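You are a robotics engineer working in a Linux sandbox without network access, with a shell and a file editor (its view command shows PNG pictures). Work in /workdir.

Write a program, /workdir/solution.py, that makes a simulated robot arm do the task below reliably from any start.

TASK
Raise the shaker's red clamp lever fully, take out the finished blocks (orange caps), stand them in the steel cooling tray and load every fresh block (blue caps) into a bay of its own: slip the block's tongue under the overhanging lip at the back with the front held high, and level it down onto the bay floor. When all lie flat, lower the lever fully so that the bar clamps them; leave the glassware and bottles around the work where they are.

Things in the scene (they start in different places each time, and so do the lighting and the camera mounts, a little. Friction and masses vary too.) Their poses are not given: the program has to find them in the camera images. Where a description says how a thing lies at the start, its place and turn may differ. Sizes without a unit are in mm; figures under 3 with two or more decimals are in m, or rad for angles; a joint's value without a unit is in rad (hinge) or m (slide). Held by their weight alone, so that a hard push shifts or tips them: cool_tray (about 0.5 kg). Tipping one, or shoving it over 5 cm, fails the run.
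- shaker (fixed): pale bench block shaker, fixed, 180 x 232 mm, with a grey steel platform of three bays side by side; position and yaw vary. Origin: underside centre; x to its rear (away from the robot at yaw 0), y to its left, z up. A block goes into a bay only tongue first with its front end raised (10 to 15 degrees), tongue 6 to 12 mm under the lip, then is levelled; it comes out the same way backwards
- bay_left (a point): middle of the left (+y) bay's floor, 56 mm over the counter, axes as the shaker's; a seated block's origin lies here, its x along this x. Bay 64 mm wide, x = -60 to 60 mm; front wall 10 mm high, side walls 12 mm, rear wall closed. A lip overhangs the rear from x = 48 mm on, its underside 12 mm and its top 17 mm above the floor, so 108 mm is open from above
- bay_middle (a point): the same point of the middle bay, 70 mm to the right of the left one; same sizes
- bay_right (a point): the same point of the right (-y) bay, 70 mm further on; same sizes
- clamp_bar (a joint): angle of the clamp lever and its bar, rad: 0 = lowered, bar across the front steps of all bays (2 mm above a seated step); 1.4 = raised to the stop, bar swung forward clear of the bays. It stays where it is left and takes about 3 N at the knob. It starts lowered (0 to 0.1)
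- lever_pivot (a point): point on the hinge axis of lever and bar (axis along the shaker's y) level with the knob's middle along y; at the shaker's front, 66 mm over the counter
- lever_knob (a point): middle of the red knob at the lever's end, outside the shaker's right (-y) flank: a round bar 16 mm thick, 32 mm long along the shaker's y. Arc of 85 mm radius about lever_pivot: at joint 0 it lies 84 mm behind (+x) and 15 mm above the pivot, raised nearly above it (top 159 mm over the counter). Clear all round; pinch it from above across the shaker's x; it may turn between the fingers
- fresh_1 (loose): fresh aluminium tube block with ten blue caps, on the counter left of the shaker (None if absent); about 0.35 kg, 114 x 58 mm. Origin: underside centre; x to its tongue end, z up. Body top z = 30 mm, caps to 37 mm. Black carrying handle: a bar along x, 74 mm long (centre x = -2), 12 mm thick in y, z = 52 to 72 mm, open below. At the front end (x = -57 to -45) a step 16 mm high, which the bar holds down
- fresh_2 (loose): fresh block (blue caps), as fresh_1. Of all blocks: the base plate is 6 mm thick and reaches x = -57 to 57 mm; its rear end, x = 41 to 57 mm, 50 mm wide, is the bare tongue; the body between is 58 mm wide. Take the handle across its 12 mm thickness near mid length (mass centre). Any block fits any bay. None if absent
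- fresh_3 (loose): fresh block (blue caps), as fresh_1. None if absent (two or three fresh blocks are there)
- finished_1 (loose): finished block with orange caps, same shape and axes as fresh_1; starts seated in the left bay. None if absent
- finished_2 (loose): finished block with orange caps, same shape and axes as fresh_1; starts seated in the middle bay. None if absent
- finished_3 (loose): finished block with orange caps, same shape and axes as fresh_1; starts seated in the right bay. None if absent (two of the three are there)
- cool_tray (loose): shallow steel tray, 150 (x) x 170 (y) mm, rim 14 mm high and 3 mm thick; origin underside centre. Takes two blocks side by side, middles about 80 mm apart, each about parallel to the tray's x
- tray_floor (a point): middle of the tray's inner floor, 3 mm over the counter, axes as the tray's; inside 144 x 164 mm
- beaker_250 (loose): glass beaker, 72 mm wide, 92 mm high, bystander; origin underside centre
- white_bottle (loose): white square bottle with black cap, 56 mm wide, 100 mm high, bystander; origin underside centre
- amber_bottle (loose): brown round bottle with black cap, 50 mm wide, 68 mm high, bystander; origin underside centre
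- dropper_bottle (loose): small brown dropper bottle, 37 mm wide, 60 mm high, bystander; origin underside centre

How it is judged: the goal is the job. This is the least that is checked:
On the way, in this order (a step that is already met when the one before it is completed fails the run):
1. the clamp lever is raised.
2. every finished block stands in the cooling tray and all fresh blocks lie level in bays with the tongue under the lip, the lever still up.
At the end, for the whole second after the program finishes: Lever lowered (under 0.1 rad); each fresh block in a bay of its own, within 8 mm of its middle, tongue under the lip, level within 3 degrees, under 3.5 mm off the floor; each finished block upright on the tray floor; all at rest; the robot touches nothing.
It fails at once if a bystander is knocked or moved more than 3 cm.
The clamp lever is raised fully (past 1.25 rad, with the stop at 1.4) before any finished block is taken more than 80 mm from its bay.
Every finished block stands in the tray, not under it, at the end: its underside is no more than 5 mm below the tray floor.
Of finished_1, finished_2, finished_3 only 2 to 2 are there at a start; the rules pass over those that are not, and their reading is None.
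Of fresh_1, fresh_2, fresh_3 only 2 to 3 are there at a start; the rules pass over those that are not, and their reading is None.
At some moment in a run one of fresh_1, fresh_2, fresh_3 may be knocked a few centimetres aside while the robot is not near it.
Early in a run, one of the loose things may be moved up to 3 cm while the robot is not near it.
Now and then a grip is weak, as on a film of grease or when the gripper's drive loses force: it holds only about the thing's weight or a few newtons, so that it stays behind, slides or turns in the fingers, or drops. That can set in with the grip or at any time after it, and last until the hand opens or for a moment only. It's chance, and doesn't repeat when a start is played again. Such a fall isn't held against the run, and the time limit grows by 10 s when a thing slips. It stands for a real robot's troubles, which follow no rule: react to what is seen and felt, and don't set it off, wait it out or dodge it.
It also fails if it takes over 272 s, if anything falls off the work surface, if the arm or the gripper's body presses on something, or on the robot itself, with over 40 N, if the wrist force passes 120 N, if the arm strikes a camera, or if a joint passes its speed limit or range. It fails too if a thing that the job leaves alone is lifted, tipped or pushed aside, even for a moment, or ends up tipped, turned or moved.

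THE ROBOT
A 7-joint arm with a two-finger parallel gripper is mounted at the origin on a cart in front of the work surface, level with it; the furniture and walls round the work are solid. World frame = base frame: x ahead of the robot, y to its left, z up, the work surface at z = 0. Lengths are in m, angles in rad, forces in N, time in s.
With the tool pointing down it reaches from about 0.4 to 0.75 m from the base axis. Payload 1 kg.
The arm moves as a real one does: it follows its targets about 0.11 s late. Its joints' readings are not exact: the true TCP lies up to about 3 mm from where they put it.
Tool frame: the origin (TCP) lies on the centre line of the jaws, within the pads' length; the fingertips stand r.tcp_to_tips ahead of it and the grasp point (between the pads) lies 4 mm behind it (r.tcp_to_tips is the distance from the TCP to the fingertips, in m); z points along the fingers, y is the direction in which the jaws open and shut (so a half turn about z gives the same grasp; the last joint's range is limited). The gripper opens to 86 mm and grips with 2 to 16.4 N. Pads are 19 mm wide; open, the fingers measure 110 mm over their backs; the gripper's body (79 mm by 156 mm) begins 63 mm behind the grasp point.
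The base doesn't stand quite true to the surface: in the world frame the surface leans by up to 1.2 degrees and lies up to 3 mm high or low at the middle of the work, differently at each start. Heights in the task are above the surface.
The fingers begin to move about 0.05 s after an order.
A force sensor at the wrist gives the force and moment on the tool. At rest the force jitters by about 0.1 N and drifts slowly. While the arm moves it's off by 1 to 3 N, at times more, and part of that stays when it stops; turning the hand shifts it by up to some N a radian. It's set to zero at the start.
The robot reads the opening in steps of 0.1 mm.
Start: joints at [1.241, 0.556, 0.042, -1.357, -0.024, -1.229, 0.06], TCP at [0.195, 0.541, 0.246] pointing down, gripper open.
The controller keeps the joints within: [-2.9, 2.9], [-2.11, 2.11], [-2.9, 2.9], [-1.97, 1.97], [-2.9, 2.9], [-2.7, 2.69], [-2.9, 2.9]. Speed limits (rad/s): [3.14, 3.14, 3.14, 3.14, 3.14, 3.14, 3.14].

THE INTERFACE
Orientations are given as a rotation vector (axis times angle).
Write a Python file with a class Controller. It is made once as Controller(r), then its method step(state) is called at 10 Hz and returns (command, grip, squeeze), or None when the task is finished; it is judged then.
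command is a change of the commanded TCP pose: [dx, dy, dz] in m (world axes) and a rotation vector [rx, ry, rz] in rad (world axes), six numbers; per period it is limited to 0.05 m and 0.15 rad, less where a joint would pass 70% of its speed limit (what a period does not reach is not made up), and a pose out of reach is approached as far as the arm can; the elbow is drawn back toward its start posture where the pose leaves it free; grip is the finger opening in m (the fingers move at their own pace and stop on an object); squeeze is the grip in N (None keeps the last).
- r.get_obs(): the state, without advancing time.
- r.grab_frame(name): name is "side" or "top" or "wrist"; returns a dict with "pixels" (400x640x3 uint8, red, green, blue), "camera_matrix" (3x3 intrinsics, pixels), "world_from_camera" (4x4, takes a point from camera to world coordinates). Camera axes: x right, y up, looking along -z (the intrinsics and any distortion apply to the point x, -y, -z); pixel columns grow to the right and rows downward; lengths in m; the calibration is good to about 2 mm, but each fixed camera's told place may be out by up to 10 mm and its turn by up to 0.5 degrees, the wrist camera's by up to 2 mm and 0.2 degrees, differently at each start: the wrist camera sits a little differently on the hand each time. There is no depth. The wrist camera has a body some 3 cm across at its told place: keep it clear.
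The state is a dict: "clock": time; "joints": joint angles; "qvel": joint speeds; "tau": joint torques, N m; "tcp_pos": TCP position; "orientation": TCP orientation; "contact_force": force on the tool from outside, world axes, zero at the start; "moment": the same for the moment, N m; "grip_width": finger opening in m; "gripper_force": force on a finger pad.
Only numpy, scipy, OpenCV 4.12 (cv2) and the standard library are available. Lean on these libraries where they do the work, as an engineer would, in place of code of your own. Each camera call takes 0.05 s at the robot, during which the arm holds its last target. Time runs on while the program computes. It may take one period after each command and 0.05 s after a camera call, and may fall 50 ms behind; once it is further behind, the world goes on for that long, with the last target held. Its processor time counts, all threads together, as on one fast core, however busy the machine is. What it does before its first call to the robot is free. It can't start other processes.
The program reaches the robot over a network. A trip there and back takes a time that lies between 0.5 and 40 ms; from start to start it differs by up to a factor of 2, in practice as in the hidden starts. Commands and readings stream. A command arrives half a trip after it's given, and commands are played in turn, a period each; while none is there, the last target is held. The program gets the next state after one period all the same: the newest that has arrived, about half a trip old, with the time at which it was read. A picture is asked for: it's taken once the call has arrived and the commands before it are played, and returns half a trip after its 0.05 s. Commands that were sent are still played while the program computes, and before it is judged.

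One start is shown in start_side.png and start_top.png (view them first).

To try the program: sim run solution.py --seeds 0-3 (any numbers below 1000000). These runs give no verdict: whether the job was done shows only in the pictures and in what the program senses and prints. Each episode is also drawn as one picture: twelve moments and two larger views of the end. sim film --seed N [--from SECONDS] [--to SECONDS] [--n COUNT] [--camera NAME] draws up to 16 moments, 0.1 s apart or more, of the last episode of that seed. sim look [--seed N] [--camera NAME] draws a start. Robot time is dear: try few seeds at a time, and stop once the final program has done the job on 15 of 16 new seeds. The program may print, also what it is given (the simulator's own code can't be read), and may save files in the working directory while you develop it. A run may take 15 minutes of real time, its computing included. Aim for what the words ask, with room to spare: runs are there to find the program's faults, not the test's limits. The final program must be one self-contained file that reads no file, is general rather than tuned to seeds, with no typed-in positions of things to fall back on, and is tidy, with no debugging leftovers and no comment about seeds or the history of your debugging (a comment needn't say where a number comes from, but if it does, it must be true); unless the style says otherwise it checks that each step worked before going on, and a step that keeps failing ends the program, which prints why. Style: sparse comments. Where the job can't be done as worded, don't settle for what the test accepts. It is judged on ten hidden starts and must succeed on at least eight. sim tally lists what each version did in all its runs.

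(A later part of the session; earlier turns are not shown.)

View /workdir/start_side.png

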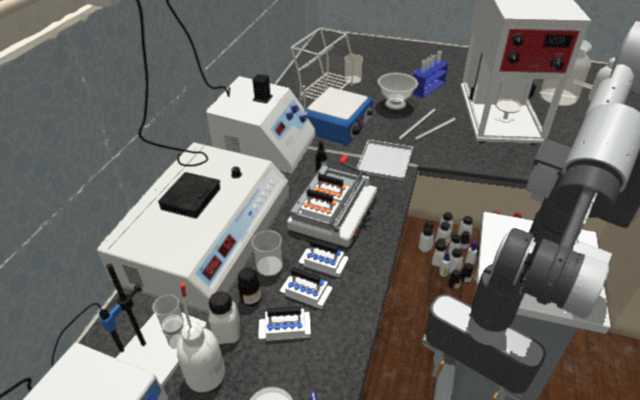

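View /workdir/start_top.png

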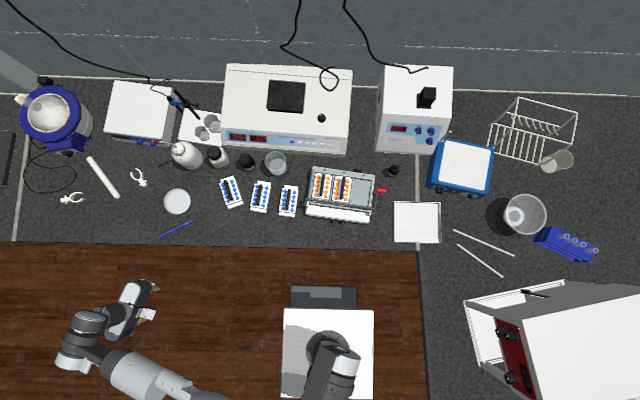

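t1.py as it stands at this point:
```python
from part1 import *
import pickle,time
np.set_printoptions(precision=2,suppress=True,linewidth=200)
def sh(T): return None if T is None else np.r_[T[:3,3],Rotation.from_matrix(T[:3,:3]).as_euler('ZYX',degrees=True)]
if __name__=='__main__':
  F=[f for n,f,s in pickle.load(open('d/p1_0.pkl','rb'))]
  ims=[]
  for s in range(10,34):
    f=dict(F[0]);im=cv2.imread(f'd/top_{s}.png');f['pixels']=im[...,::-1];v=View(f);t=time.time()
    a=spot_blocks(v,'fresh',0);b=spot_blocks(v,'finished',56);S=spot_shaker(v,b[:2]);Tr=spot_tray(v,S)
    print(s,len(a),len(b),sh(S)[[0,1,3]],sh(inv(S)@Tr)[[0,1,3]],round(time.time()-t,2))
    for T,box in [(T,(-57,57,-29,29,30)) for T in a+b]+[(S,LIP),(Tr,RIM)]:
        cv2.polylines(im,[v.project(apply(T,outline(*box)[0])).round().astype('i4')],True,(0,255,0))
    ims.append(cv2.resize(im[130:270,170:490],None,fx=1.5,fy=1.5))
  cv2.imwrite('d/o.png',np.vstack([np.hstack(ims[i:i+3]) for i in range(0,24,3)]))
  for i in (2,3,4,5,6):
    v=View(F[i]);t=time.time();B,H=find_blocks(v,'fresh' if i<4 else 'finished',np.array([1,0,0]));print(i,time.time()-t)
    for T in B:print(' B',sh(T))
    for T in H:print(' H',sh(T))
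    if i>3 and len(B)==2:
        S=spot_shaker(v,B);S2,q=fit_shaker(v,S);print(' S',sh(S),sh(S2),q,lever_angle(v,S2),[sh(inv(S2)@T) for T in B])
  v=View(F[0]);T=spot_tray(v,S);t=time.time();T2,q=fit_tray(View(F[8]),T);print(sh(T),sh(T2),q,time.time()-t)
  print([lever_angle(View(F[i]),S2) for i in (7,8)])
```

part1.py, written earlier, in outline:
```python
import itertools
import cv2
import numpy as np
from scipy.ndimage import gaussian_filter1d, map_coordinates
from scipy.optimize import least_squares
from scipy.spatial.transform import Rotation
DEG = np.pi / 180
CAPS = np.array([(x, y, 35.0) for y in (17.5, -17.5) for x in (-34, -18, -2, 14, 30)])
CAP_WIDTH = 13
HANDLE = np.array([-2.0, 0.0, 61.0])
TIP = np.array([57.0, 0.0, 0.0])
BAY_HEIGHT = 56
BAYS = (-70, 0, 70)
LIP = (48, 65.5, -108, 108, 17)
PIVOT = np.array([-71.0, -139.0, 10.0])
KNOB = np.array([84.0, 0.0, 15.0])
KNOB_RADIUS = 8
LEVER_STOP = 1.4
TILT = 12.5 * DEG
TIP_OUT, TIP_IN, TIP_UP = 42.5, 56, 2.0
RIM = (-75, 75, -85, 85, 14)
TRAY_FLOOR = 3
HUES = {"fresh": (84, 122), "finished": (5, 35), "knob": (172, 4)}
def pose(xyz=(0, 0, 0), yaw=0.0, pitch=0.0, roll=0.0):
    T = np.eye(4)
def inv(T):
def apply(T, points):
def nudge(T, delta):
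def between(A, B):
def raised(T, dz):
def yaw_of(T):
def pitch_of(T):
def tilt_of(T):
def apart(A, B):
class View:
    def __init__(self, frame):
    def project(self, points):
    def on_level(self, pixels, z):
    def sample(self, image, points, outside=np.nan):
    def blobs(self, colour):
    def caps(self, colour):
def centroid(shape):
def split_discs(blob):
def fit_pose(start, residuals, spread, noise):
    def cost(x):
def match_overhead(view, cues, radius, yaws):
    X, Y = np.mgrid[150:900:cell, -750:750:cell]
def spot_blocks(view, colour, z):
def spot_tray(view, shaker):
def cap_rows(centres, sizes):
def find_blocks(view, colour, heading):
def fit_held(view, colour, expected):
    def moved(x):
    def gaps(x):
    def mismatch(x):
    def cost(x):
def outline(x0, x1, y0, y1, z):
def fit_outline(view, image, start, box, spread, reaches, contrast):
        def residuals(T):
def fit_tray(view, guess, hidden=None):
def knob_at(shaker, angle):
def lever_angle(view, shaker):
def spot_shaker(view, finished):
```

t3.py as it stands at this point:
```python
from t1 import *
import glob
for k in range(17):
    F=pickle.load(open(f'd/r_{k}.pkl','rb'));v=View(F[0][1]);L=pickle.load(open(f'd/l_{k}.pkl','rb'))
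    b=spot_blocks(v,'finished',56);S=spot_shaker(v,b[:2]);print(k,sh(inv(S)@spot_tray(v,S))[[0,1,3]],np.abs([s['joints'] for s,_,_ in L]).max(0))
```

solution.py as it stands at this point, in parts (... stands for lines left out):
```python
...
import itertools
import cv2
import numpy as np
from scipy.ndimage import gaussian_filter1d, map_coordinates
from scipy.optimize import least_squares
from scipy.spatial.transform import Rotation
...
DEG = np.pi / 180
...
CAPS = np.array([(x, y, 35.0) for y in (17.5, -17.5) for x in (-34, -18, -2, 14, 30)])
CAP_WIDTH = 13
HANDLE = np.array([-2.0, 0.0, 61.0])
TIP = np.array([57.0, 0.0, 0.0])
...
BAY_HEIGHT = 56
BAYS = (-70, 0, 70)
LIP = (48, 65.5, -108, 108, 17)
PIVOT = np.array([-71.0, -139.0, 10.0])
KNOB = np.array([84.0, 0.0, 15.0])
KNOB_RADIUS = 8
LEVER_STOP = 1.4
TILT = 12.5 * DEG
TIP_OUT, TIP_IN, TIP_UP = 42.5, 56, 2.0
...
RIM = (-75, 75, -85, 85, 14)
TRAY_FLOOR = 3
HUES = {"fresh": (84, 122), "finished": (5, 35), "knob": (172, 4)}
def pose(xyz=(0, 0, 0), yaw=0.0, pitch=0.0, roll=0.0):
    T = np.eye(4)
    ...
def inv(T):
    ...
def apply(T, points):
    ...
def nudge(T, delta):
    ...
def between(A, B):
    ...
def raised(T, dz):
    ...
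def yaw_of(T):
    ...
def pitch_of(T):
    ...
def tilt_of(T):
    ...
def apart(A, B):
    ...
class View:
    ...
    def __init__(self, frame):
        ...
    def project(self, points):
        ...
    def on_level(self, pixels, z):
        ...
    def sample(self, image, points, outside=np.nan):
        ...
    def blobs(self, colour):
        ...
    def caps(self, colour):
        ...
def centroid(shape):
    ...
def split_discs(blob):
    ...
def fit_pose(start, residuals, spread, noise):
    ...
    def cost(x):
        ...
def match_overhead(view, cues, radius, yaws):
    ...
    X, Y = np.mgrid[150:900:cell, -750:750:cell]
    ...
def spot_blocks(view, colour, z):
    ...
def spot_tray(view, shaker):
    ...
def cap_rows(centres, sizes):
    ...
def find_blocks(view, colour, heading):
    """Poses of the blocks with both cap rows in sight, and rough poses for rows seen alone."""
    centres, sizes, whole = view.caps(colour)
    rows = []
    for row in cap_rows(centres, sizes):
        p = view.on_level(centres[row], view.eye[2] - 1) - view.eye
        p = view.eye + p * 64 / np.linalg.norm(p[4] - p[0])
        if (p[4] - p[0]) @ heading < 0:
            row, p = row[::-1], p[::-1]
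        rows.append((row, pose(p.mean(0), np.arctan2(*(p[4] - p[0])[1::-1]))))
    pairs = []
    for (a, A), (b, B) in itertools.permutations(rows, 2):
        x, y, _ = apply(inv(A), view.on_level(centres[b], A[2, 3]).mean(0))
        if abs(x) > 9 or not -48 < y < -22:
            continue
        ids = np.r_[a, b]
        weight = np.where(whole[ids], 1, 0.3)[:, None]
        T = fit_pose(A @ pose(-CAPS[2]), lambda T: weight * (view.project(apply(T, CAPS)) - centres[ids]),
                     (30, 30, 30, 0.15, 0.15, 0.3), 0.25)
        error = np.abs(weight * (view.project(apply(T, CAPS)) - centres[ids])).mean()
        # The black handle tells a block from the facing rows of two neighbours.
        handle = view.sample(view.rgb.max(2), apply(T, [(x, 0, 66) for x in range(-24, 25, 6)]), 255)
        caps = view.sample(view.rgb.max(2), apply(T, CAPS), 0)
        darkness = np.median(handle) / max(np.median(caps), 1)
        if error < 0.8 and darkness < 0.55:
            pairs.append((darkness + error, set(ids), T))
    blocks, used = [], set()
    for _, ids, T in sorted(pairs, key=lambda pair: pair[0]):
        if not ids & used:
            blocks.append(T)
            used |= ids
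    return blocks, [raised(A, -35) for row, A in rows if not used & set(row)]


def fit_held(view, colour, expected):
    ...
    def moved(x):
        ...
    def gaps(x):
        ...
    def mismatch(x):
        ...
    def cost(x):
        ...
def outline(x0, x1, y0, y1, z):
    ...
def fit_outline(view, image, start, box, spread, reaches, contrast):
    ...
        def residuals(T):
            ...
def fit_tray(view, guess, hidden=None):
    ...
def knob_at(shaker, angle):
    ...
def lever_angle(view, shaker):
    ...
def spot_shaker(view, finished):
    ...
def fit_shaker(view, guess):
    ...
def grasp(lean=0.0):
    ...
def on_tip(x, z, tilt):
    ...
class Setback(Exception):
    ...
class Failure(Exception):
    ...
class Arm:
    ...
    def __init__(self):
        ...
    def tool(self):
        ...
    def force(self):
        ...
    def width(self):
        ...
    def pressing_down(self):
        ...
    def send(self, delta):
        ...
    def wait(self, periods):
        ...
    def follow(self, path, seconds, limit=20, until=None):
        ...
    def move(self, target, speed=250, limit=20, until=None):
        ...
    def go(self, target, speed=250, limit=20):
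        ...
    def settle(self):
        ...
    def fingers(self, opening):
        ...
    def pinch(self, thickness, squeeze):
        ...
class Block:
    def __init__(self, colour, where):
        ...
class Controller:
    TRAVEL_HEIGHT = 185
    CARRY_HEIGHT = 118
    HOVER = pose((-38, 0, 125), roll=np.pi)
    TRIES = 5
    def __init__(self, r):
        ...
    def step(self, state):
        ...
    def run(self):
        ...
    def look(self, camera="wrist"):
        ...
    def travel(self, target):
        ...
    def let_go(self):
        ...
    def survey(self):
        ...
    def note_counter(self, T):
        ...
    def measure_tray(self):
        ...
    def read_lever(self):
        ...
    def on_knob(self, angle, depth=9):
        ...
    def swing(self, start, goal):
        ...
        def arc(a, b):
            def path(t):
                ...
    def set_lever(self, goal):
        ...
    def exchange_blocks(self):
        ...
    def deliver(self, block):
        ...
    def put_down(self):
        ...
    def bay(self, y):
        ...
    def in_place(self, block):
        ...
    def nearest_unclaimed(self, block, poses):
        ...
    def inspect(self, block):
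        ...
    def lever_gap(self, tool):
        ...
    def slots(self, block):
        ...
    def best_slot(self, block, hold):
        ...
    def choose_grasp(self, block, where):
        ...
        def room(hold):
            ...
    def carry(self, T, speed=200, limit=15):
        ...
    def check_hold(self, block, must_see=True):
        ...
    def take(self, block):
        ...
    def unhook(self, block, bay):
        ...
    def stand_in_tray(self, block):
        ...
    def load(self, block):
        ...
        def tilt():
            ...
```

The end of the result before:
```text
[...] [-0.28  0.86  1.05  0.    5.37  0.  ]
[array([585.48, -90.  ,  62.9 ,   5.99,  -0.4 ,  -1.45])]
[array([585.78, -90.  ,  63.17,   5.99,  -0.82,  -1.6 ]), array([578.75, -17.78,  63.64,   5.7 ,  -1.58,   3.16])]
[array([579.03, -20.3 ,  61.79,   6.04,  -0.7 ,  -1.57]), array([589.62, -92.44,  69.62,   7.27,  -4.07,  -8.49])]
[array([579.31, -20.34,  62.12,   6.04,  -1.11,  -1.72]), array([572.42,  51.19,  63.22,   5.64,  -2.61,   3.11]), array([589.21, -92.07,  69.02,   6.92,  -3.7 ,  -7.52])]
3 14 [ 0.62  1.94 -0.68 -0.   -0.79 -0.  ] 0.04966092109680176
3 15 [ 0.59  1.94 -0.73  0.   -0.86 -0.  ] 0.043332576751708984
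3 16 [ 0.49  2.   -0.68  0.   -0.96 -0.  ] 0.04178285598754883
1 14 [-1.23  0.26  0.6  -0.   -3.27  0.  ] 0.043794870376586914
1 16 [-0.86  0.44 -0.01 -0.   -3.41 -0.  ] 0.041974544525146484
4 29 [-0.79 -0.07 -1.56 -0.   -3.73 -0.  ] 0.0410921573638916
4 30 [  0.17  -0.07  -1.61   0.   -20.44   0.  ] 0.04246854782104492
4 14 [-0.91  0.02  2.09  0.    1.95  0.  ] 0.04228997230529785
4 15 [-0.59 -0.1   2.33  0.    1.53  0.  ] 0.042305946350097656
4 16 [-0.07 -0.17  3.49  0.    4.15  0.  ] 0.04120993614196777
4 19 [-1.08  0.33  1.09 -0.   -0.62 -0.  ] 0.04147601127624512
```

```bash
cd /workdir; sed -n '/^def grasp/,$p' solution.py; awk 'length>120' solution.py; wc -l solution.py
```

```bash
cd /workdir; sim run solution.py --seeds 100-107
```

```text
def grasp(lean=0.0):
    """Tool pose in the block's frame; a positive lean tips the wrist towards the tongue."""
    return pose(HANDLE, pitch=lean, roll=np.pi) @ pose((0, 0, 7))


def on_tip(x, z, tilt):
    """Block pose in its bay's frame, given the place of the tongue's lower edge."""
    return pose((x, 0, z), pitch=tilt) @ pose(-TIP)


class Setback(Exception):
    """A step went wrong and may be tried again."""


class Failure(Exception):
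    """The job cannot go on."""


class Arm:
    """Motion primitives, written as generators that yield one command per period."""

    def __init__(self):
        self.state = self.goal = self.unloaded = None
        self.opening, self.squeeze = 86, 16.4
        self.holding = False

    @property
    def tool(self):
        return nudge(np.eye(4), np.r_[1000 * np.asarray(self.state["tcp_pos"]), self.state["orientation"]])

    @property
    def force(self):
        return np.array(self.state["contact_force"])

    @property
    def width(self):
        return 1000 * self.state["grip_width"]

    def pressing_down(self):
        return (self.force - self.unloaded)[2] > 3

    def send(self, delta):
        yield np.r_[delta[:3] / 1000, delta[3:]], self.opening / 1000, self.squeeze
        if self.holding and self.width < 8:
            self.holding = False
            raise Setback("it slipped out of the fingers")

    def wait(self, periods):
        for _ in range(periods):
            yield from self.send(np.zeros(6))

    def follow(self, path, seconds, limit=20, until=None):
        """Track path(0..1); stop and return True if until() holds or the force changes by limit."""
        rest = self.force
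        for t in np.linspace(0, 1, int(np.ceil(10 * seconds)) + 1)[1:]:
            if np.linalg.norm(self.force - rest) > limit or (until and until()):
                return True
            last, self.goal = self.goal, path(t * t * (3 - 2 * t))
            yield from self.send(between(last, self.goal))
        return False

    def move(self, target, speed=250, limit=20, until=None):
        start, delta = self.goal, between(self.goal, target)
        distance, turn = np.linalg.norm(delta[:3]), np.linalg.norm(delta[3:])
        seconds = max(distance / speed, np.sqrt(distance / 140), turn / 0.9, np.sqrt(turn / 0.6), 0.1)
        return (yield from self.follow(lambda t: nudge(start, t * delta), seconds, limit, until))

    def go(self, target, speed=250, limit=20):
        if (yield from self.move(target, speed, limit)):
            raise Setback("the hand met something in its way")

    def settle(self):
        """Come to rest in free space and take out the tracking error."""
        yield from self.wait(2)
        for _ in range(6):
            error = between(self.tool, self.goal)
            yield from self.wait(1)
            error = (error + between(self.tool, self.goal)) / 2
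            if np.linalg.norm(error[:3]) < 1.3 and np.linalg.norm(error[3:]) < 0.006:
                return
            yield from self.send(0.8 * error / max(1, np.linalg.norm(error[:3]) / 15))
            yield from self.wait(3)

    def fingers(self, opening):
        self.opening, self.holding = opening, False
        yield from self.wait(2)
        for _ in range(20):
            before = self.width
            yield from self.wait(1)
            if abs(self.width - before) < 0.3:
                return

    def pinch(self, thickness, squeeze):
        self.squeeze = squeeze
        yield from self.wait(2)
        self.unloaded = self.force
        yield from self.fingers(0)
        if abs(self.width - thickness) > 3:
            raise Setback(f"the fingers closed to {self.width:.0f} mm instead of {thickness}")
        self.holding = True


class Block:
    def __init__(self, colour, where):
        self.colour, self.pose = colour, where
        self.place = None


class Controller:
    TRAVEL_HEIGHT = 185
    CARRY_HEIGHT = 118
    HOVER = pose((-38, 0, 125), roll=np.pi)
    TRIES = 5

    def __init__(self, r):
        self.robot, self.arm = r, Arm()
        self.home = self.shaker = self.tray = None
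        self.in_hand = inv(grasp())
        self.blocks, self.counter = [], []
        self.job = self.run()

    def step(self, state):
        self.arm.state = state
        return next(self.job, None)

    def run(self):
        try:
            yield from self.survey()
            yield from self.set_lever(LEVER_STOP)
            yield from self.measure_tray()
            yield from self.exchange_blocks()
            yield from self.set_lever(0)
            print("Done: finished blocks in the tray, fresh blocks clamped.")
        except (Failure, Setback) as reason:
            print(f"Stopped: {reason}.")

    def look(self, camera="wrist"):
        return View(self.robot.grab_frame(camera))

    def travel(self, target):
        """Bring the empty hand to a pose, over everything on the counter."""
        arm = self.arm
        if apart(arm.goal, target) > 45 or abs(between(arm.goal, target)[5]) > 0.3:
            yield from arm.go(raised(arm.goal, max(0, self.TRAVEL_HEIGHT - arm.goal[2, 3])))
            yield from arm.go(raised(target, max(0, self.TRAVEL_HEIGHT - target[2, 3])), limit=30)
        yield from arm.go(target)
        yield from arm.settle()

    def let_go(self):
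        """Take the strain off the arm, open the fingers and back away."""
        arm = self.arm
        arm.holding = False
        yield from arm.wait(2)
        yield from arm.move(nudge(arm.goal, 0.7 * between(arm.goal, arm.tool)), limit=60)
        yield from arm.fingers(38)
        yield from arm.move(arm.goal @ pose((0, 0, -50)), limit=60)

    def survey(self):
        arm = self.arm
        yield from arm.wait(3)
        view = self.look("top")
        finished, fresh = spot_blocks(view, "finished", BAY_HEIGHT)[:2], spot_blocks(view, "fresh", 0)[:3]
        if len(finished) < 2 or len(fresh) < 2:
            raise Failure(f"only {len(finished)} finished and {len(fresh)} fresh blocks are in sight")
        rough = spot_shaker(view, finished)
        self.tray = spot_tray(view, rough)
        if self.tray is None:
            raise Failure("the tray is not in sight")
        # Working from right to left, no block is carried over one that stands on the shaker.
        for colour, poses, places in (("finished", finished, (-1, 1)), ("fresh", fresh, BAYS[-len(fresh):])):
            for T, place in zip(sorted(poses, key=lambda T: T[1, 3]), places):
                self.blocks.append(Block(colour, T))
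                self.blocks[-1].place = place
        yield from arm.wait(2)
        self.home = arm.goal = arm.tool
        arm.opening = 38
        first = self.blocks[0]
        yield from self.inspect(first)
        bay = min(BAYS, key=lambda y: apart(rough @ pose((0, y, 0)), first.pose))
        self.shaker = pose(first.pose[:3, 3], yaw_of(first.pose)) @ pose((0, -bay, 0))
        # The hand's shadow falls differently in each view.
        fits = []
        for x, y in ((-28, -25), (-20, 8), (-5, -10)):
            yield from self.travel(self.shaker @ pose((x, y, 135), roll=np.pi))
            fitted, share = fit_shaker(self.look(), self.shaker)
            if share > 0.5:
                fits.append(between(self.shaker, fitted))
        if not fits:
            raise Failure("the shaker's lip cannot be made out")
        self.shaker = nudge(self.shaker, np.median(fits, 0))
        self.tray[2, 3] = self.shaker[2, 3] - BAY_HEIGHT
        self.note_counter(raised(self.shaker, -BAY_HEIGHT))

    def note_counter(self, T):
        """Add a point of the counter; lean the shaker by all these points and the tray's slope."""
        self.counter.append(T[:3, 3])
        d = self.counter - np.mean(self.counter, 0)
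        d = np.r_[d, 100 * self.tray[:3, :2].T]
        slope = np.linalg.lstsq(d[:, :2], d[:, 2], rcond=None)[0]
        lip = np.array([LIP[0], 0, LIP[4]])
        level = pose(apply(self.shaker, lip), yaw_of(self.shaker))
        self.shaker = nudge(level, [0, 0, 0, slope[1], -slope[0], 0]) @ pose(-lip)

    def measure_tray(self):
        for _ in range(3):
            yield from self.travel(self.tray @ pose((-30, 0, 200), roll=np.pi))
            self.tray, share = fit_tray(self.look(), self.tray)
            if share > 0.6:
                self.note_counter(self.tray)
                return
        raise Failure("the tray's rim cannot be made out")

    def read_lever(self):
        for y in (-45, -20, -145):
            yield from self.travel(self.shaker @ pose((-40, y, 145), roll=np.pi))
            angle = lever_angle(self.look(), self.shaker)
            if angle is not None:
                return angle
        raise Failure("the lever's knob is not in sight")

    def on_knob(self, angle, depth=9):
        return pose(knob_at(self.shaker, angle) - (0, 0, depth), yaw_of(self.shaker) - np.pi / 2, roll=np.pi)

    def swing(self, start, goal):
        """Turn the lever to just short of a stop, then feel for the stop."""
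        arm, way = self.arm, np.sign(goal - start)
        onward = knob_at(self.shaker, goal + 0.01 * way) - knob_at(self.shaker, goal)
        onward /= np.linalg.norm(onward)

        def arc(a, b):
            def path(t):
                # The knob rolls towards the fingertips, and the arm gives sideways under its drag.
                angle = a + t * (b - a)
                lead = -5 * way * np.sin(angle) * min(1, 10 * abs(angle - start))
                return pose(lead * self.shaker[:3, 0]) @ self.on_knob(angle, 9 - 4 * abs(angle - start))
            return path

        yield from arm.go(self.on_knob(start), 40, 10)
        yield from arm.pinch(2 * KNOB_RADIUS, 10)
        near = goal - way * min(0.12, abs(goal - start))
        if (yield from arm.follow(arc(start, near), 0.6 + 1.6 * abs(near - start), 25)):
            raise Setback("it met resistance")
        yield from arm.follow(arc(near, goal + 0.13 * way), 2, until=lambda: (arm.unloaded - arm.force) @ onward > 9)

    def set_lever(self, goal):
        for tries in itertools.count():
            angle = yield from self.read_lever()
            if abs(angle - goal) < 0.055:
                return
            if tries == self.TRIES:
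                raise Failure(f"the lever stays at {angle:.2f} rad after {tries} tries")
            if tries:
                print(f"Retrying the lever, which stopped at {angle:.2f} rad.")
            yield from self.travel(raised(self.on_knob(angle), 40))
            try:
                yield from self.swing(angle, goal)
            except Setback as reason:
                print(f"Lever: {reason}.")
            yield from self.let_go()

    def exchange_blocks(self):
        """Go over the blocks until a whole round finds each one in its place."""
        for _ in range(4):
            moves = 0
            for block in self.blocks:
                moves += yield from self.deliver(block)
            if not moves:
                return
        raise Failure("the blocks do not stay in their places")

    def deliver(self, block):
        """Move a block until it is seen in its place; returns the number of tries."""
        for tries in itertools.count():
            yield from self.inspect(block)
            if self.in_place(block):
                return tries
            if tries == self.TRIES:
                raise Failure(f"a {block.colour} block is not in its place after {tries} tries")
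            try:
                yield from self.take(block)
                yield from (self.load if block.colour == "fresh" else self.stand_in_tray)(block)
            except Setback as reason:
                print(f"Retrying a {block.colour} block: {reason}.")
                yield from self.put_down()
            block.pose = self.arm.goal @ self.in_hand
            yield from self.let_go()

    def put_down(self):
        """Lower a block that is still held until it rests on something."""
        arm = self.arm
        if arm.holding:
            arm.holding = False
            height = (inv(self.shaker) @ arm.goal @ self.in_hand)[2, 3] + BAY_HEIGHT
            yield from arm.move(raised(arm.goal, -height), 35, 8, arm.pressing_down)

    def bay(self, y):
        return self.shaker @ pose((0, y, 0))

    def in_place(self, block):
        if block.colour == "fresh":
            T = inv(self.bay(block.place)) @ block.pose
            return (abs(T[:3, 3]) < (4.5, 5, 3.2)).all() and tilt_of(T) < 3 * DEG
        T = inv(self.tray) @ block.pose
        corners = apply(T, [(x, y, 0) for x in (-57, 57) for y in (-29, 29)])
        leaves_room = block.place > 0 or corners[:, 1].max() < -8
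        return ((abs(corners[:, :2]) < (74, 84)).all() and leaves_room
                and abs(T[2, 3] - TRAY_FLOOR) < 5 and tilt_of(T) < 4 * DEG)

    def nearest_unclaimed(self, block, poses):
        others = [b.pose for b in self.blocks if b is not block and b.colour == block.colour]
        poses = [T for T in poses if all(apart(T, other) > 28 for other in others)]
        return min(poses, key=lambda T: apart(T, block.pose), default=None)

    def inspect(self, block):
        """Measure a block from straight above, searching for it if it is not where it was."""
        misses = 0
        for _ in range(9):
            T = block.pose if tilt_of(block.pose) > 5 * DEG else pose(block.pose[:3, 3], yaw_of(block.pose))
            yield from self.travel(T @ pose(misses * np.array([45, 0, 90])) @ self.HOVER)
            view = self.look()
            poses, rows = find_blocks(view, block.colour, T[:3, 0])
            seen = self.nearest_unclaimed(block, poses + rows)
            if seen is not None:
                block.pose, misses = seen, 0
                x, y, z = apply(inv(seen), view.eye)
                if any(seen is T for T in poses) and abs(y) < 28 and z < 300:
                    return
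            elif misses == 0:
                misses = 1
            else:
                yield from self.travel(self.home)
                view = self.look("top")
                seen = self.nearest_unclaimed(block, spot_blocks(view, block.colour, BAY_HEIGHT / 2))
                if seen is None:
                    break
                block.pose, misses = raised(seen, BAY_HEIGHT / 2), 0
        raise Failure(f"a {block.colour} block is lost or has fallen over")

    def lever_gap(self, tool):
        """Clearance between the gripper's body and the raised lever, along the whole approach."""
        knob = knob_at(np.eye(4), LEVER_STOP)
        lever = np.r_[np.linspace(knob - (0, 10, 0), knob + (0, 14, 0), 7), np.linspace(PIVOT, knob, 9) + (0, 14, 0)]
        x, y, z = apply(inv(tool) @ self.shaker, lever).T
        return np.linalg.norm(np.maximum([abs(x) - 25, abs(y) - 78, z + 58], 0), axis=0).min() - KNOB_RADIUS

    def slots(self, block):
        """Places in the tray for a block, the roomiest first."""
        offsets = [(0, -44)] if block.place < 0 else [(x, y) for y in (38, 30, 22) for x in (0, 8, -8)]
        return [self.tray @ pose((x, y, TRAY_FLOOR)) for x, y in offsets]

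    def best_slot(self, block, hold):
        return max(self.slots(block), key=lambda T: min(self.lever_gap(T @ hold), 8))

    def choose_grasp(self, block, where):
        """The most upright grasp that clears the lever; leaning back soon cramps the elbow."""
        def room(hold):
            poses = [where] + ([self.best_slot(block, hold)] if block.colour == "finished" else [])
            return min(6, *(self.lever_gap(T @ hold) for T in poses))

        # The last held block showed how far the camera's picture is off the middle of the jaws.
        aside = pose((0, -self.in_hand[1, 3], 0))
        return max((grasp(lean * DEG) @ aside for lean in sorted(range(-10, 31, 5), key=abs)), key=room)

    def carry(self, T, speed=200, limit=15):
        yield from self.arm.go(T @ inv(self.in_hand), speed, limit)

    def check_hold(self, block, must_see=True):
        """Measure how the block sits in the hand, and return the picture."""
        for _ in range(2):
            yield from self.arm.wait(2)
            view, tool = self.look(), self.arm.tool
            seen = fit_held(view, block.colour, tool @ self.in_hand)
            if seen is not None:
                self.in_hand = inv(tool) @ seen
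                return view
        if must_see:
            raise Setback("it cannot be made out in the fingers")
        return view

    def take(self, block):
        arm, T = self.arm, block.pose
        if tilt_of(T) < 4 * DEG:
            local = inv(self.shaker) @ T
            T = self.shaker @ pose(local[:3, 3], yaw_of(local))
            if block.colour == "fresh" and local[2, 3] < 10 - BAY_HEIGHT:
                self.note_counter(T)
            elif abs(local[2, 3]) < 4:
                self.shaker = raised(self.shaker, local[2, 3] / 2)
        hold = self.choose_grasp(block, T)
        self.in_hand = inv(hold)
        yield from arm.go(T @ hold @ pose((0, 0, -35)))
        yield from arm.settle()
        yield from arm.go(T @ hold, 50, 10)
        yield from arm.pinch(12, 16.4)
        miss = apply(hold @ inv(arm.tool) @ T, HANDLE) - HANDLE
        self.in_hand = inv(hold) @ pose(miss * (1, 0, 1))
        yield from self.check_hold(block, must_see=False)
        gripped = self.in_hand
        bay = min(map(self.bay, BAYS), key=lambda B: apart(B, T))
        x, y, z = apply(inv(bay) @ T, TIP)
        if TIP_OUT < x < 64 and abs(y) < 12 and abs(z) < 8:
            yield from self.unhook(block, bay)
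        else:
            yield from self.carry(raised(T, 10), 25)
        for rise in (0, max(self.CARRY_HEIGHT - (arm.goal @ self.in_hand)[2, 3], 10)):
            yield from arm.go(raised(arm.goal, rise), limit=15)
            yield from self.check_hold(block, must_see=False)
            if apply(inv(gripped) @ self.in_hand, HANDLE)[2] < HANDLE[2] - 4:
                raise Setback("it slid in the fingers")

    def unhook(self, block, bay):
        """Raise a block's front and draw its tongue from under the lip."""
        arm = self.arm
        seated = arm.goal @ self.in_hand
        floor = apply(inv(bay) @ seated, TIP)[2]
        yield from self.carry(raised(seated, 1.5), 10)
        yield from self.carry(bay @ on_tip(TIP_IN, floor + 1.5, TILT), 16)
        yield from self.check_hold(block)
        if pitch_of(inv(bay) @ arm.tool @ self.in_hand) < 7.5 * DEG:
            yield from arm.move(seated @ inv(self.in_hand), 15, 8, arm.pressing_down)
            raise Setback("its front did not come up")
        yield from self.carry(bay @ on_tip(TIP_OUT, floor + TIP_UP, TILT), 20)

    def stand_in_tray(self, block):
        arm = self.arm
        here = inv(self.shaker) @ arm.goal @ self.in_hand
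        height = self.CARRY_HEIGHT - BAY_HEIGHT
        if here[1, 3] > PIVOT[1]:
            # Pass behind the raised lever.
            yield from self.carry(self.shaker @ pose((12, here[1, 3], height)))
            yield from self.carry(self.shaker @ pose((12, PIVOT[1] - 75, height)))
        above = inv(self.shaker) @ self.tray @ pose((0, -44 if block.place < 0 else 20, self.CARRY_HEIGHT))
        above[1, 3] = min(above[1, 3], PIVOT[1] - 65)
        yield from self.carry(self.shaker @ above)
        view = yield from self.check_hold(block, must_see=False)
        hull = apply(arm.tool @ self.in_hand, list(itertools.product((-90, 60), (-33, 33), (0, 40))))
        tray, share = fit_tray(view, self.tray, hull)
        if share > 0.4:
            self.tray = tray
        target = self.best_slot(block, inv(self.in_hand)) @ inv(self.in_hand)
        yield from arm.go(target @ pose((0, 0, -75)))
        yield from arm.go(target @ pose((0, 0, -6)), 55, 10)
        yield from arm.move(raised(target, -3), 10, 8, arm.pressing_down)

    def load(self, block):
        arm, bay = self.arm, self.bay(block.place)

        def tilt():
            return pitch_of(inv(bay) @ arm.goal @ self.in_hand)

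        yield from self.carry(bay @ pose((-5, 0, self.CARRY_HEIGHT - BAY_HEIGHT)))
        for _ in range(2):
            yield from self.carry(bay @ on_tip(TIP_OUT, 24, TILT), 60)
            yield from arm.settle()
            yield from self.check_hold(block)
            if abs(tilt() - TILT) < 2 * DEG:
                break
        else:
            # A block that turns in the fingers is rested in the bay's mouth to be gripped afresh.
            yield from self.carry(bay @ on_tip(TIP_OUT + 1, 20, tilt()), 30)
            raise Setback("it turns in the fingers")
        yield from self.carry(bay @ on_tip(TIP_OUT, 20, TILT), 30)
        yield from self.carry(bay @ on_tip(TIP_OUT, TIP_UP, TILT), 22, 8)
        yield from self.check_hold(block)
        if tilt() < 8.5 * DEG:
            raise Setback("its front sagged")
        yield from self.carry(bay @ on_tip(TIP_IN, TIP_UP, TILT), 16, 8)
        yield from arm.move(bay @ on_tip(TIP_IN, 0, 0) @ inv(self.in_hand), 14, 8)
837 solution.py
```

```text
seed 100: ran (148.47 s, 2.12 s of it while the program computed)
  peaks (forces smoothed over 0.04 s; joint_speed as a share of its limit): {'wrist_N': 21.79, 'joint_speed': 0.34}
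  printed:
    Done: finished blocks in the tray, fresh blocks clamped.
seed 101: ran (125.87 s, 2.12 s of it while the program computed)
  peaks (forces smoothed over 0.04 s; joint_speed as a share of its limit): {'wrist_N': 17.11, 'joint_speed': 0.35}
  printed:
    Done: finished blocks in the tray, fresh blocks clamped.
seed 102: ran (152.75 s, 2.13 s of it while the program computed)
  peaks (forces smoothed over 0.04 s; joint_speed as a share of its limit): {'wrist_N': 30.26, 'joint_speed': 0.35}
  printed:
    Retrying a finished block: its front did not come up.
    Done: finished blocks in the tray, fresh blocks clamped.
seed 103: ran (93.56 s, 1.99 s of it while the program computed)
  peaks (forces smoothed over 0.04 s; joint_speed as a share of its limit): {'wrist_N': 12.34, 'joint_speed': 0.35}
  printed:
    Stopped: a fresh block is lost or has fallen over.
seed 104: ran (100.56 s, 2.08 s of it while the program computed)
  peaks (forces smoothed over 0.04 s; joint_speed as a share of its limit): {'wrist_N': 13.09, 'joint_speed': 0.34}
  printed:
    Stopped: a fresh block is lost or has fallen over.
seed 105: ran (129.22 s, 2.06 s of it while the program computed)
  peaks (forces smoothed over 0.04 s; joint_speed as a share of its limit): {'wrist_N': 21.84, 'joint_speed': 0.34}
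  printed:
    Done: finished blocks in the tray, fresh blocks clamped.
seed 106: ran (149.56 s, 2.11 s of it while the program computed)
  peaks (forces smoothed over 0.04 s; joint_speed as a share of its limit): {'wrist_N': 18.95, 'joint_speed': 0.35}
  printed:
    Done: finished blocks in the tray, fresh blocks clamped.
seed 107: ran (163.27 s, 2.11 s of it while the program computed)
  peaks (forces smoothed over 0.04 s; joint_speed as a share of its limit): {'wrist_N': 20.62, 'joint_speed': 0.35}
  printed:
    Retrying a fresh block: it slid in the fingers.
    Done: finished blocks in the tray, fresh blocks clamped.
seed 100 drawn, picture: /workdir/pics/film_35_100.png
seed 101 drawn, picture: /workdir/pics/film_35_101.png
seed 102 drawn, picture: /workdir/pics/film_35_102.png
seed 103 drawn, picture: /workdir/pics/film_35_103.png
seed 104 drawn, picture: /workdir/pics/film_35_104.png
seed 105 drawn, picture: /workdir/pics/film_35_105.png
seed 106 drawn, picture: /workdir/pics/film_35_106.png
seed 107 drawn, picture: /workdir/pics/film_35_107.png
8 run
```

View /workdir/pics/film_35_103.png

View /workdir/pics/film_35_104.png

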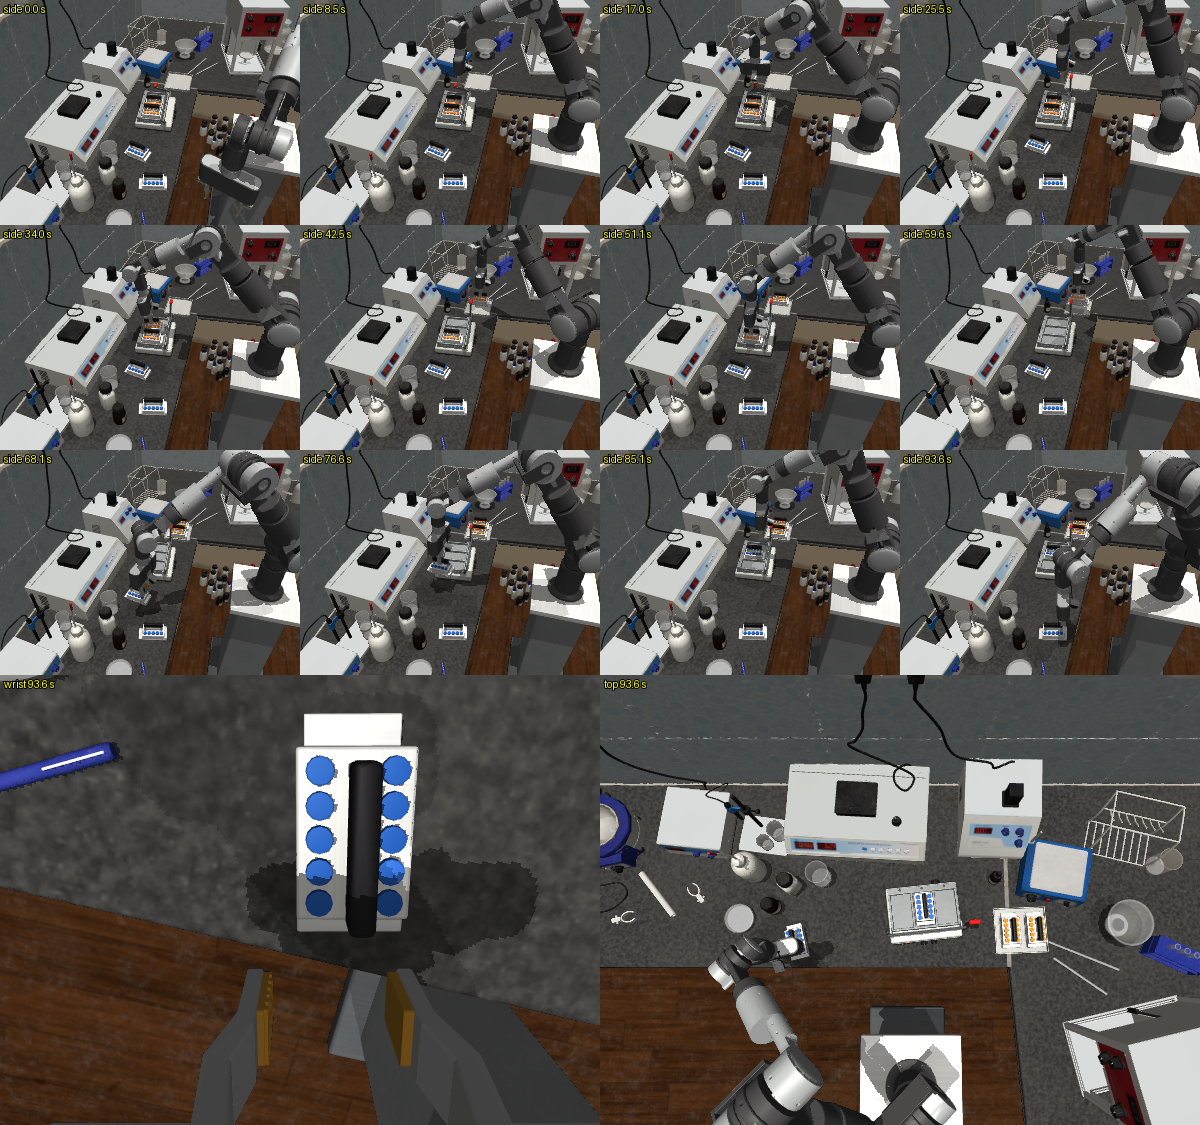

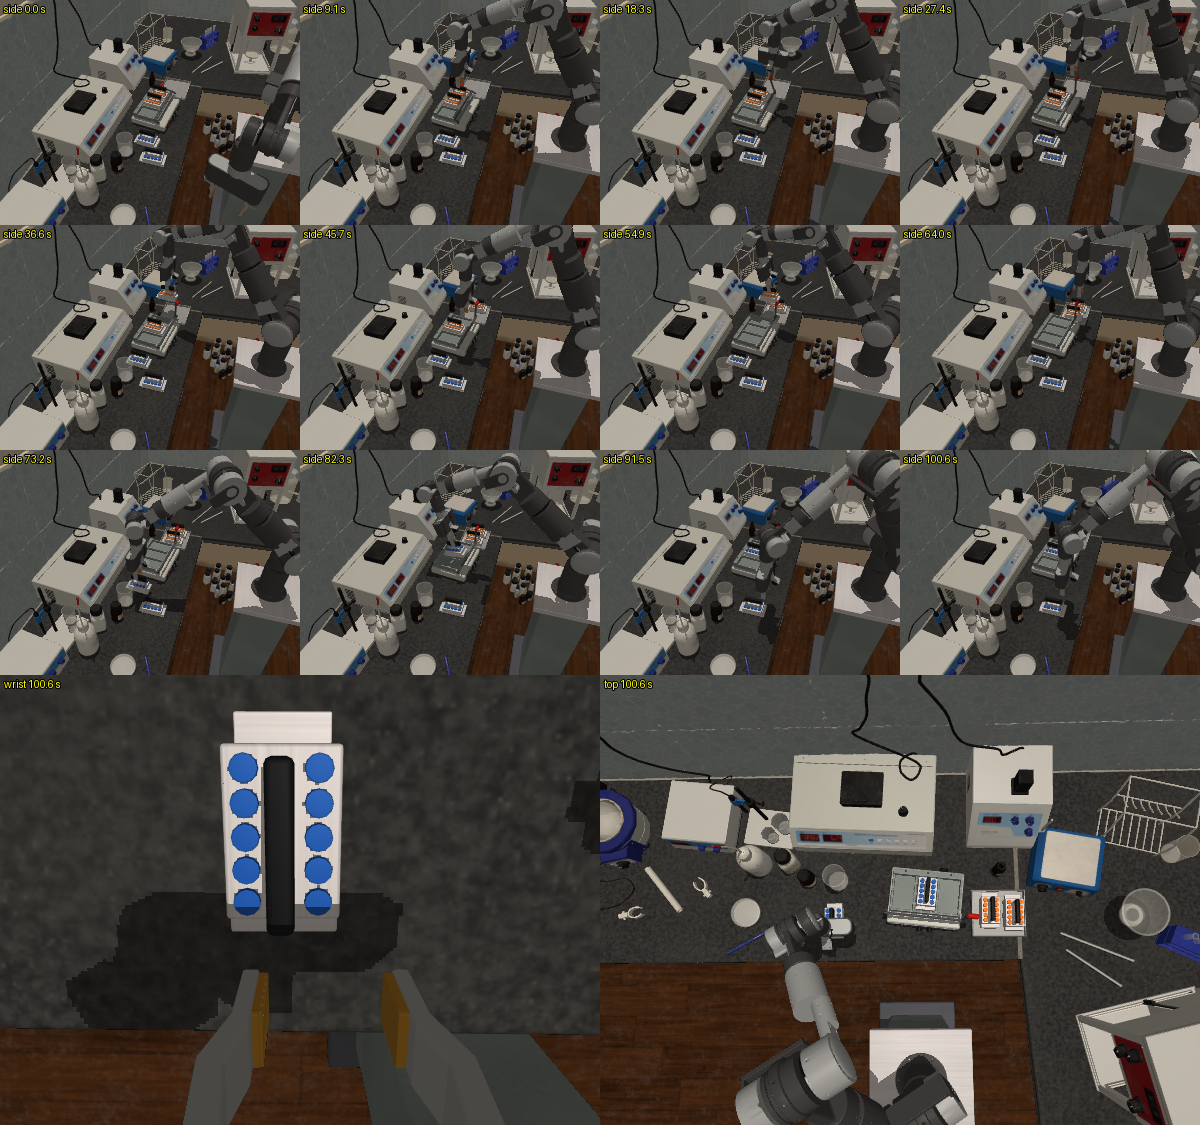

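```bash
cd /workdir; (cat dbg.py; cat <<'E'
class Controller(Controller):
    def run(s):
        try:
            yield from s.survey()
            for b in s.blocks[::-1][:1]: yield from s.inspect(b)
        except Failure as e: print(e)
E
) > p2.py; sim run p2.py --seeds 103,104; cat > a8.py <<'E'
from t1 import *
import part1,inspect
src=inspect.getsource(find_blocks).replace("        if error <","        print(error,darkness,sh(T))\n        if error <").replace("        if abs(x) > 9","        print(x,y)\n        if abs(x) > 9");exec(src)
for k in (25,26):
    F=pickle.load(open(f'd/r_{k}.pkl','rb'));v=View(F[-1][1]);c,d,w=v.caps('fresh');print(len(F),np.c_[c,d,w]);print(find_blocks(v,'fresh',np.array([1,0,0])))
E
python3 a8.py
```

```text
seed 103: ran (15.59 s, 1.82 s of it while the program computed)
  peaks (forces smoothed over 0.04 s; joint_speed as a share of its limit): {'wrist_N': 1.55, 'joint_speed': 0.22}
  printed:
    log 26
seed 104: ran (14.51 s, 1.74 s of it while the program computed)
  peaks (forces smoothed over 0.04 s; joint_speed as a share of its limit): {'wrist_N': 1.04, 'joint_speed': 0.23}
  printed:
    log 25
seed 103 drawn, picture: /workdir/pics/film_37_103.png
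seed 104 drawn, picture: /workdir/pics/film_37_104.png
2 run
6 [[304.01 183.43  24.71   1.  ]
 [369.13 181.48  24.61   1.  ]
 [302.79 153.91  25.07   1.  ]
 [369.33 151.97  25.11   1.  ]
 [301.47 123.18  25.52   1.  ]
 [369.45 121.21  25.85   1.  ]
 [300.23  91.24  26.84   1.  ]
 [369.38  89.28  26.6    1.  ]
 [478.82  70.18  28.33   1.  ]
 [299.    58.    28.07   1.  ]
 [369.5   55.86  27.48   1.  ]
 [484.    36.    30.     1.  ]
 [489.5    3.5   29.83   0.  ]]
0.08485254425818312 -34.89621460840951
0.04134463492303588 0.3707093821510298 [492.52 273.05   4.26   1.46   0.42   0.76]
-0.05780501410248462 34.93121313004866
([array([[  1.  ,  -0.03,   0.01, 492.52],
       [  0.03,   1.  ,  -0.01, 273.05],
       [ -0.01,   0.01,   1.  ,   4.26],
       [  0.  ,   0.  ,   0.  ,   1.  ]])], [])
7 [[389.93 200.38  23.32   1.  ]
 [327.53 197.08  22.71   1.  ]
 [393.21 172.57  24.47   1.  ]
 [329.39 169.5   23.93   1.  ]
 [396.15 143.89  24.82   1.  ]
 [331.08 140.4   24.5    1.  ]
 [399.48 113.84  25.28   1.  ]
 [332.99 110.04  25.06   1.  ]
 [402.84  82.45  26.12   1.  ]
 [334.94  78.5   25.94   1.  ]
 [619.68  55.91  31.79   0.  ]
 [636.5   27.5   25.5    0.  ]]
-0.24738870340058838 35.183140408201126
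0.0924424200266003 -35.16928672383179
0.0577505787862556 0.39069767441860465 [447.51 369.99  -1.06  14.73  -1.74   0.4 ]
([array([[  0.97,  -0.25,  -0.03, 447.51],
       [  0.25,   0.97,  -0.01, 369.99],
       [  0.03,   0.01,   1.  ,  -1.06],
       [  0.  ,   0.  ,   0.  ,   1.  ]])], [])
```

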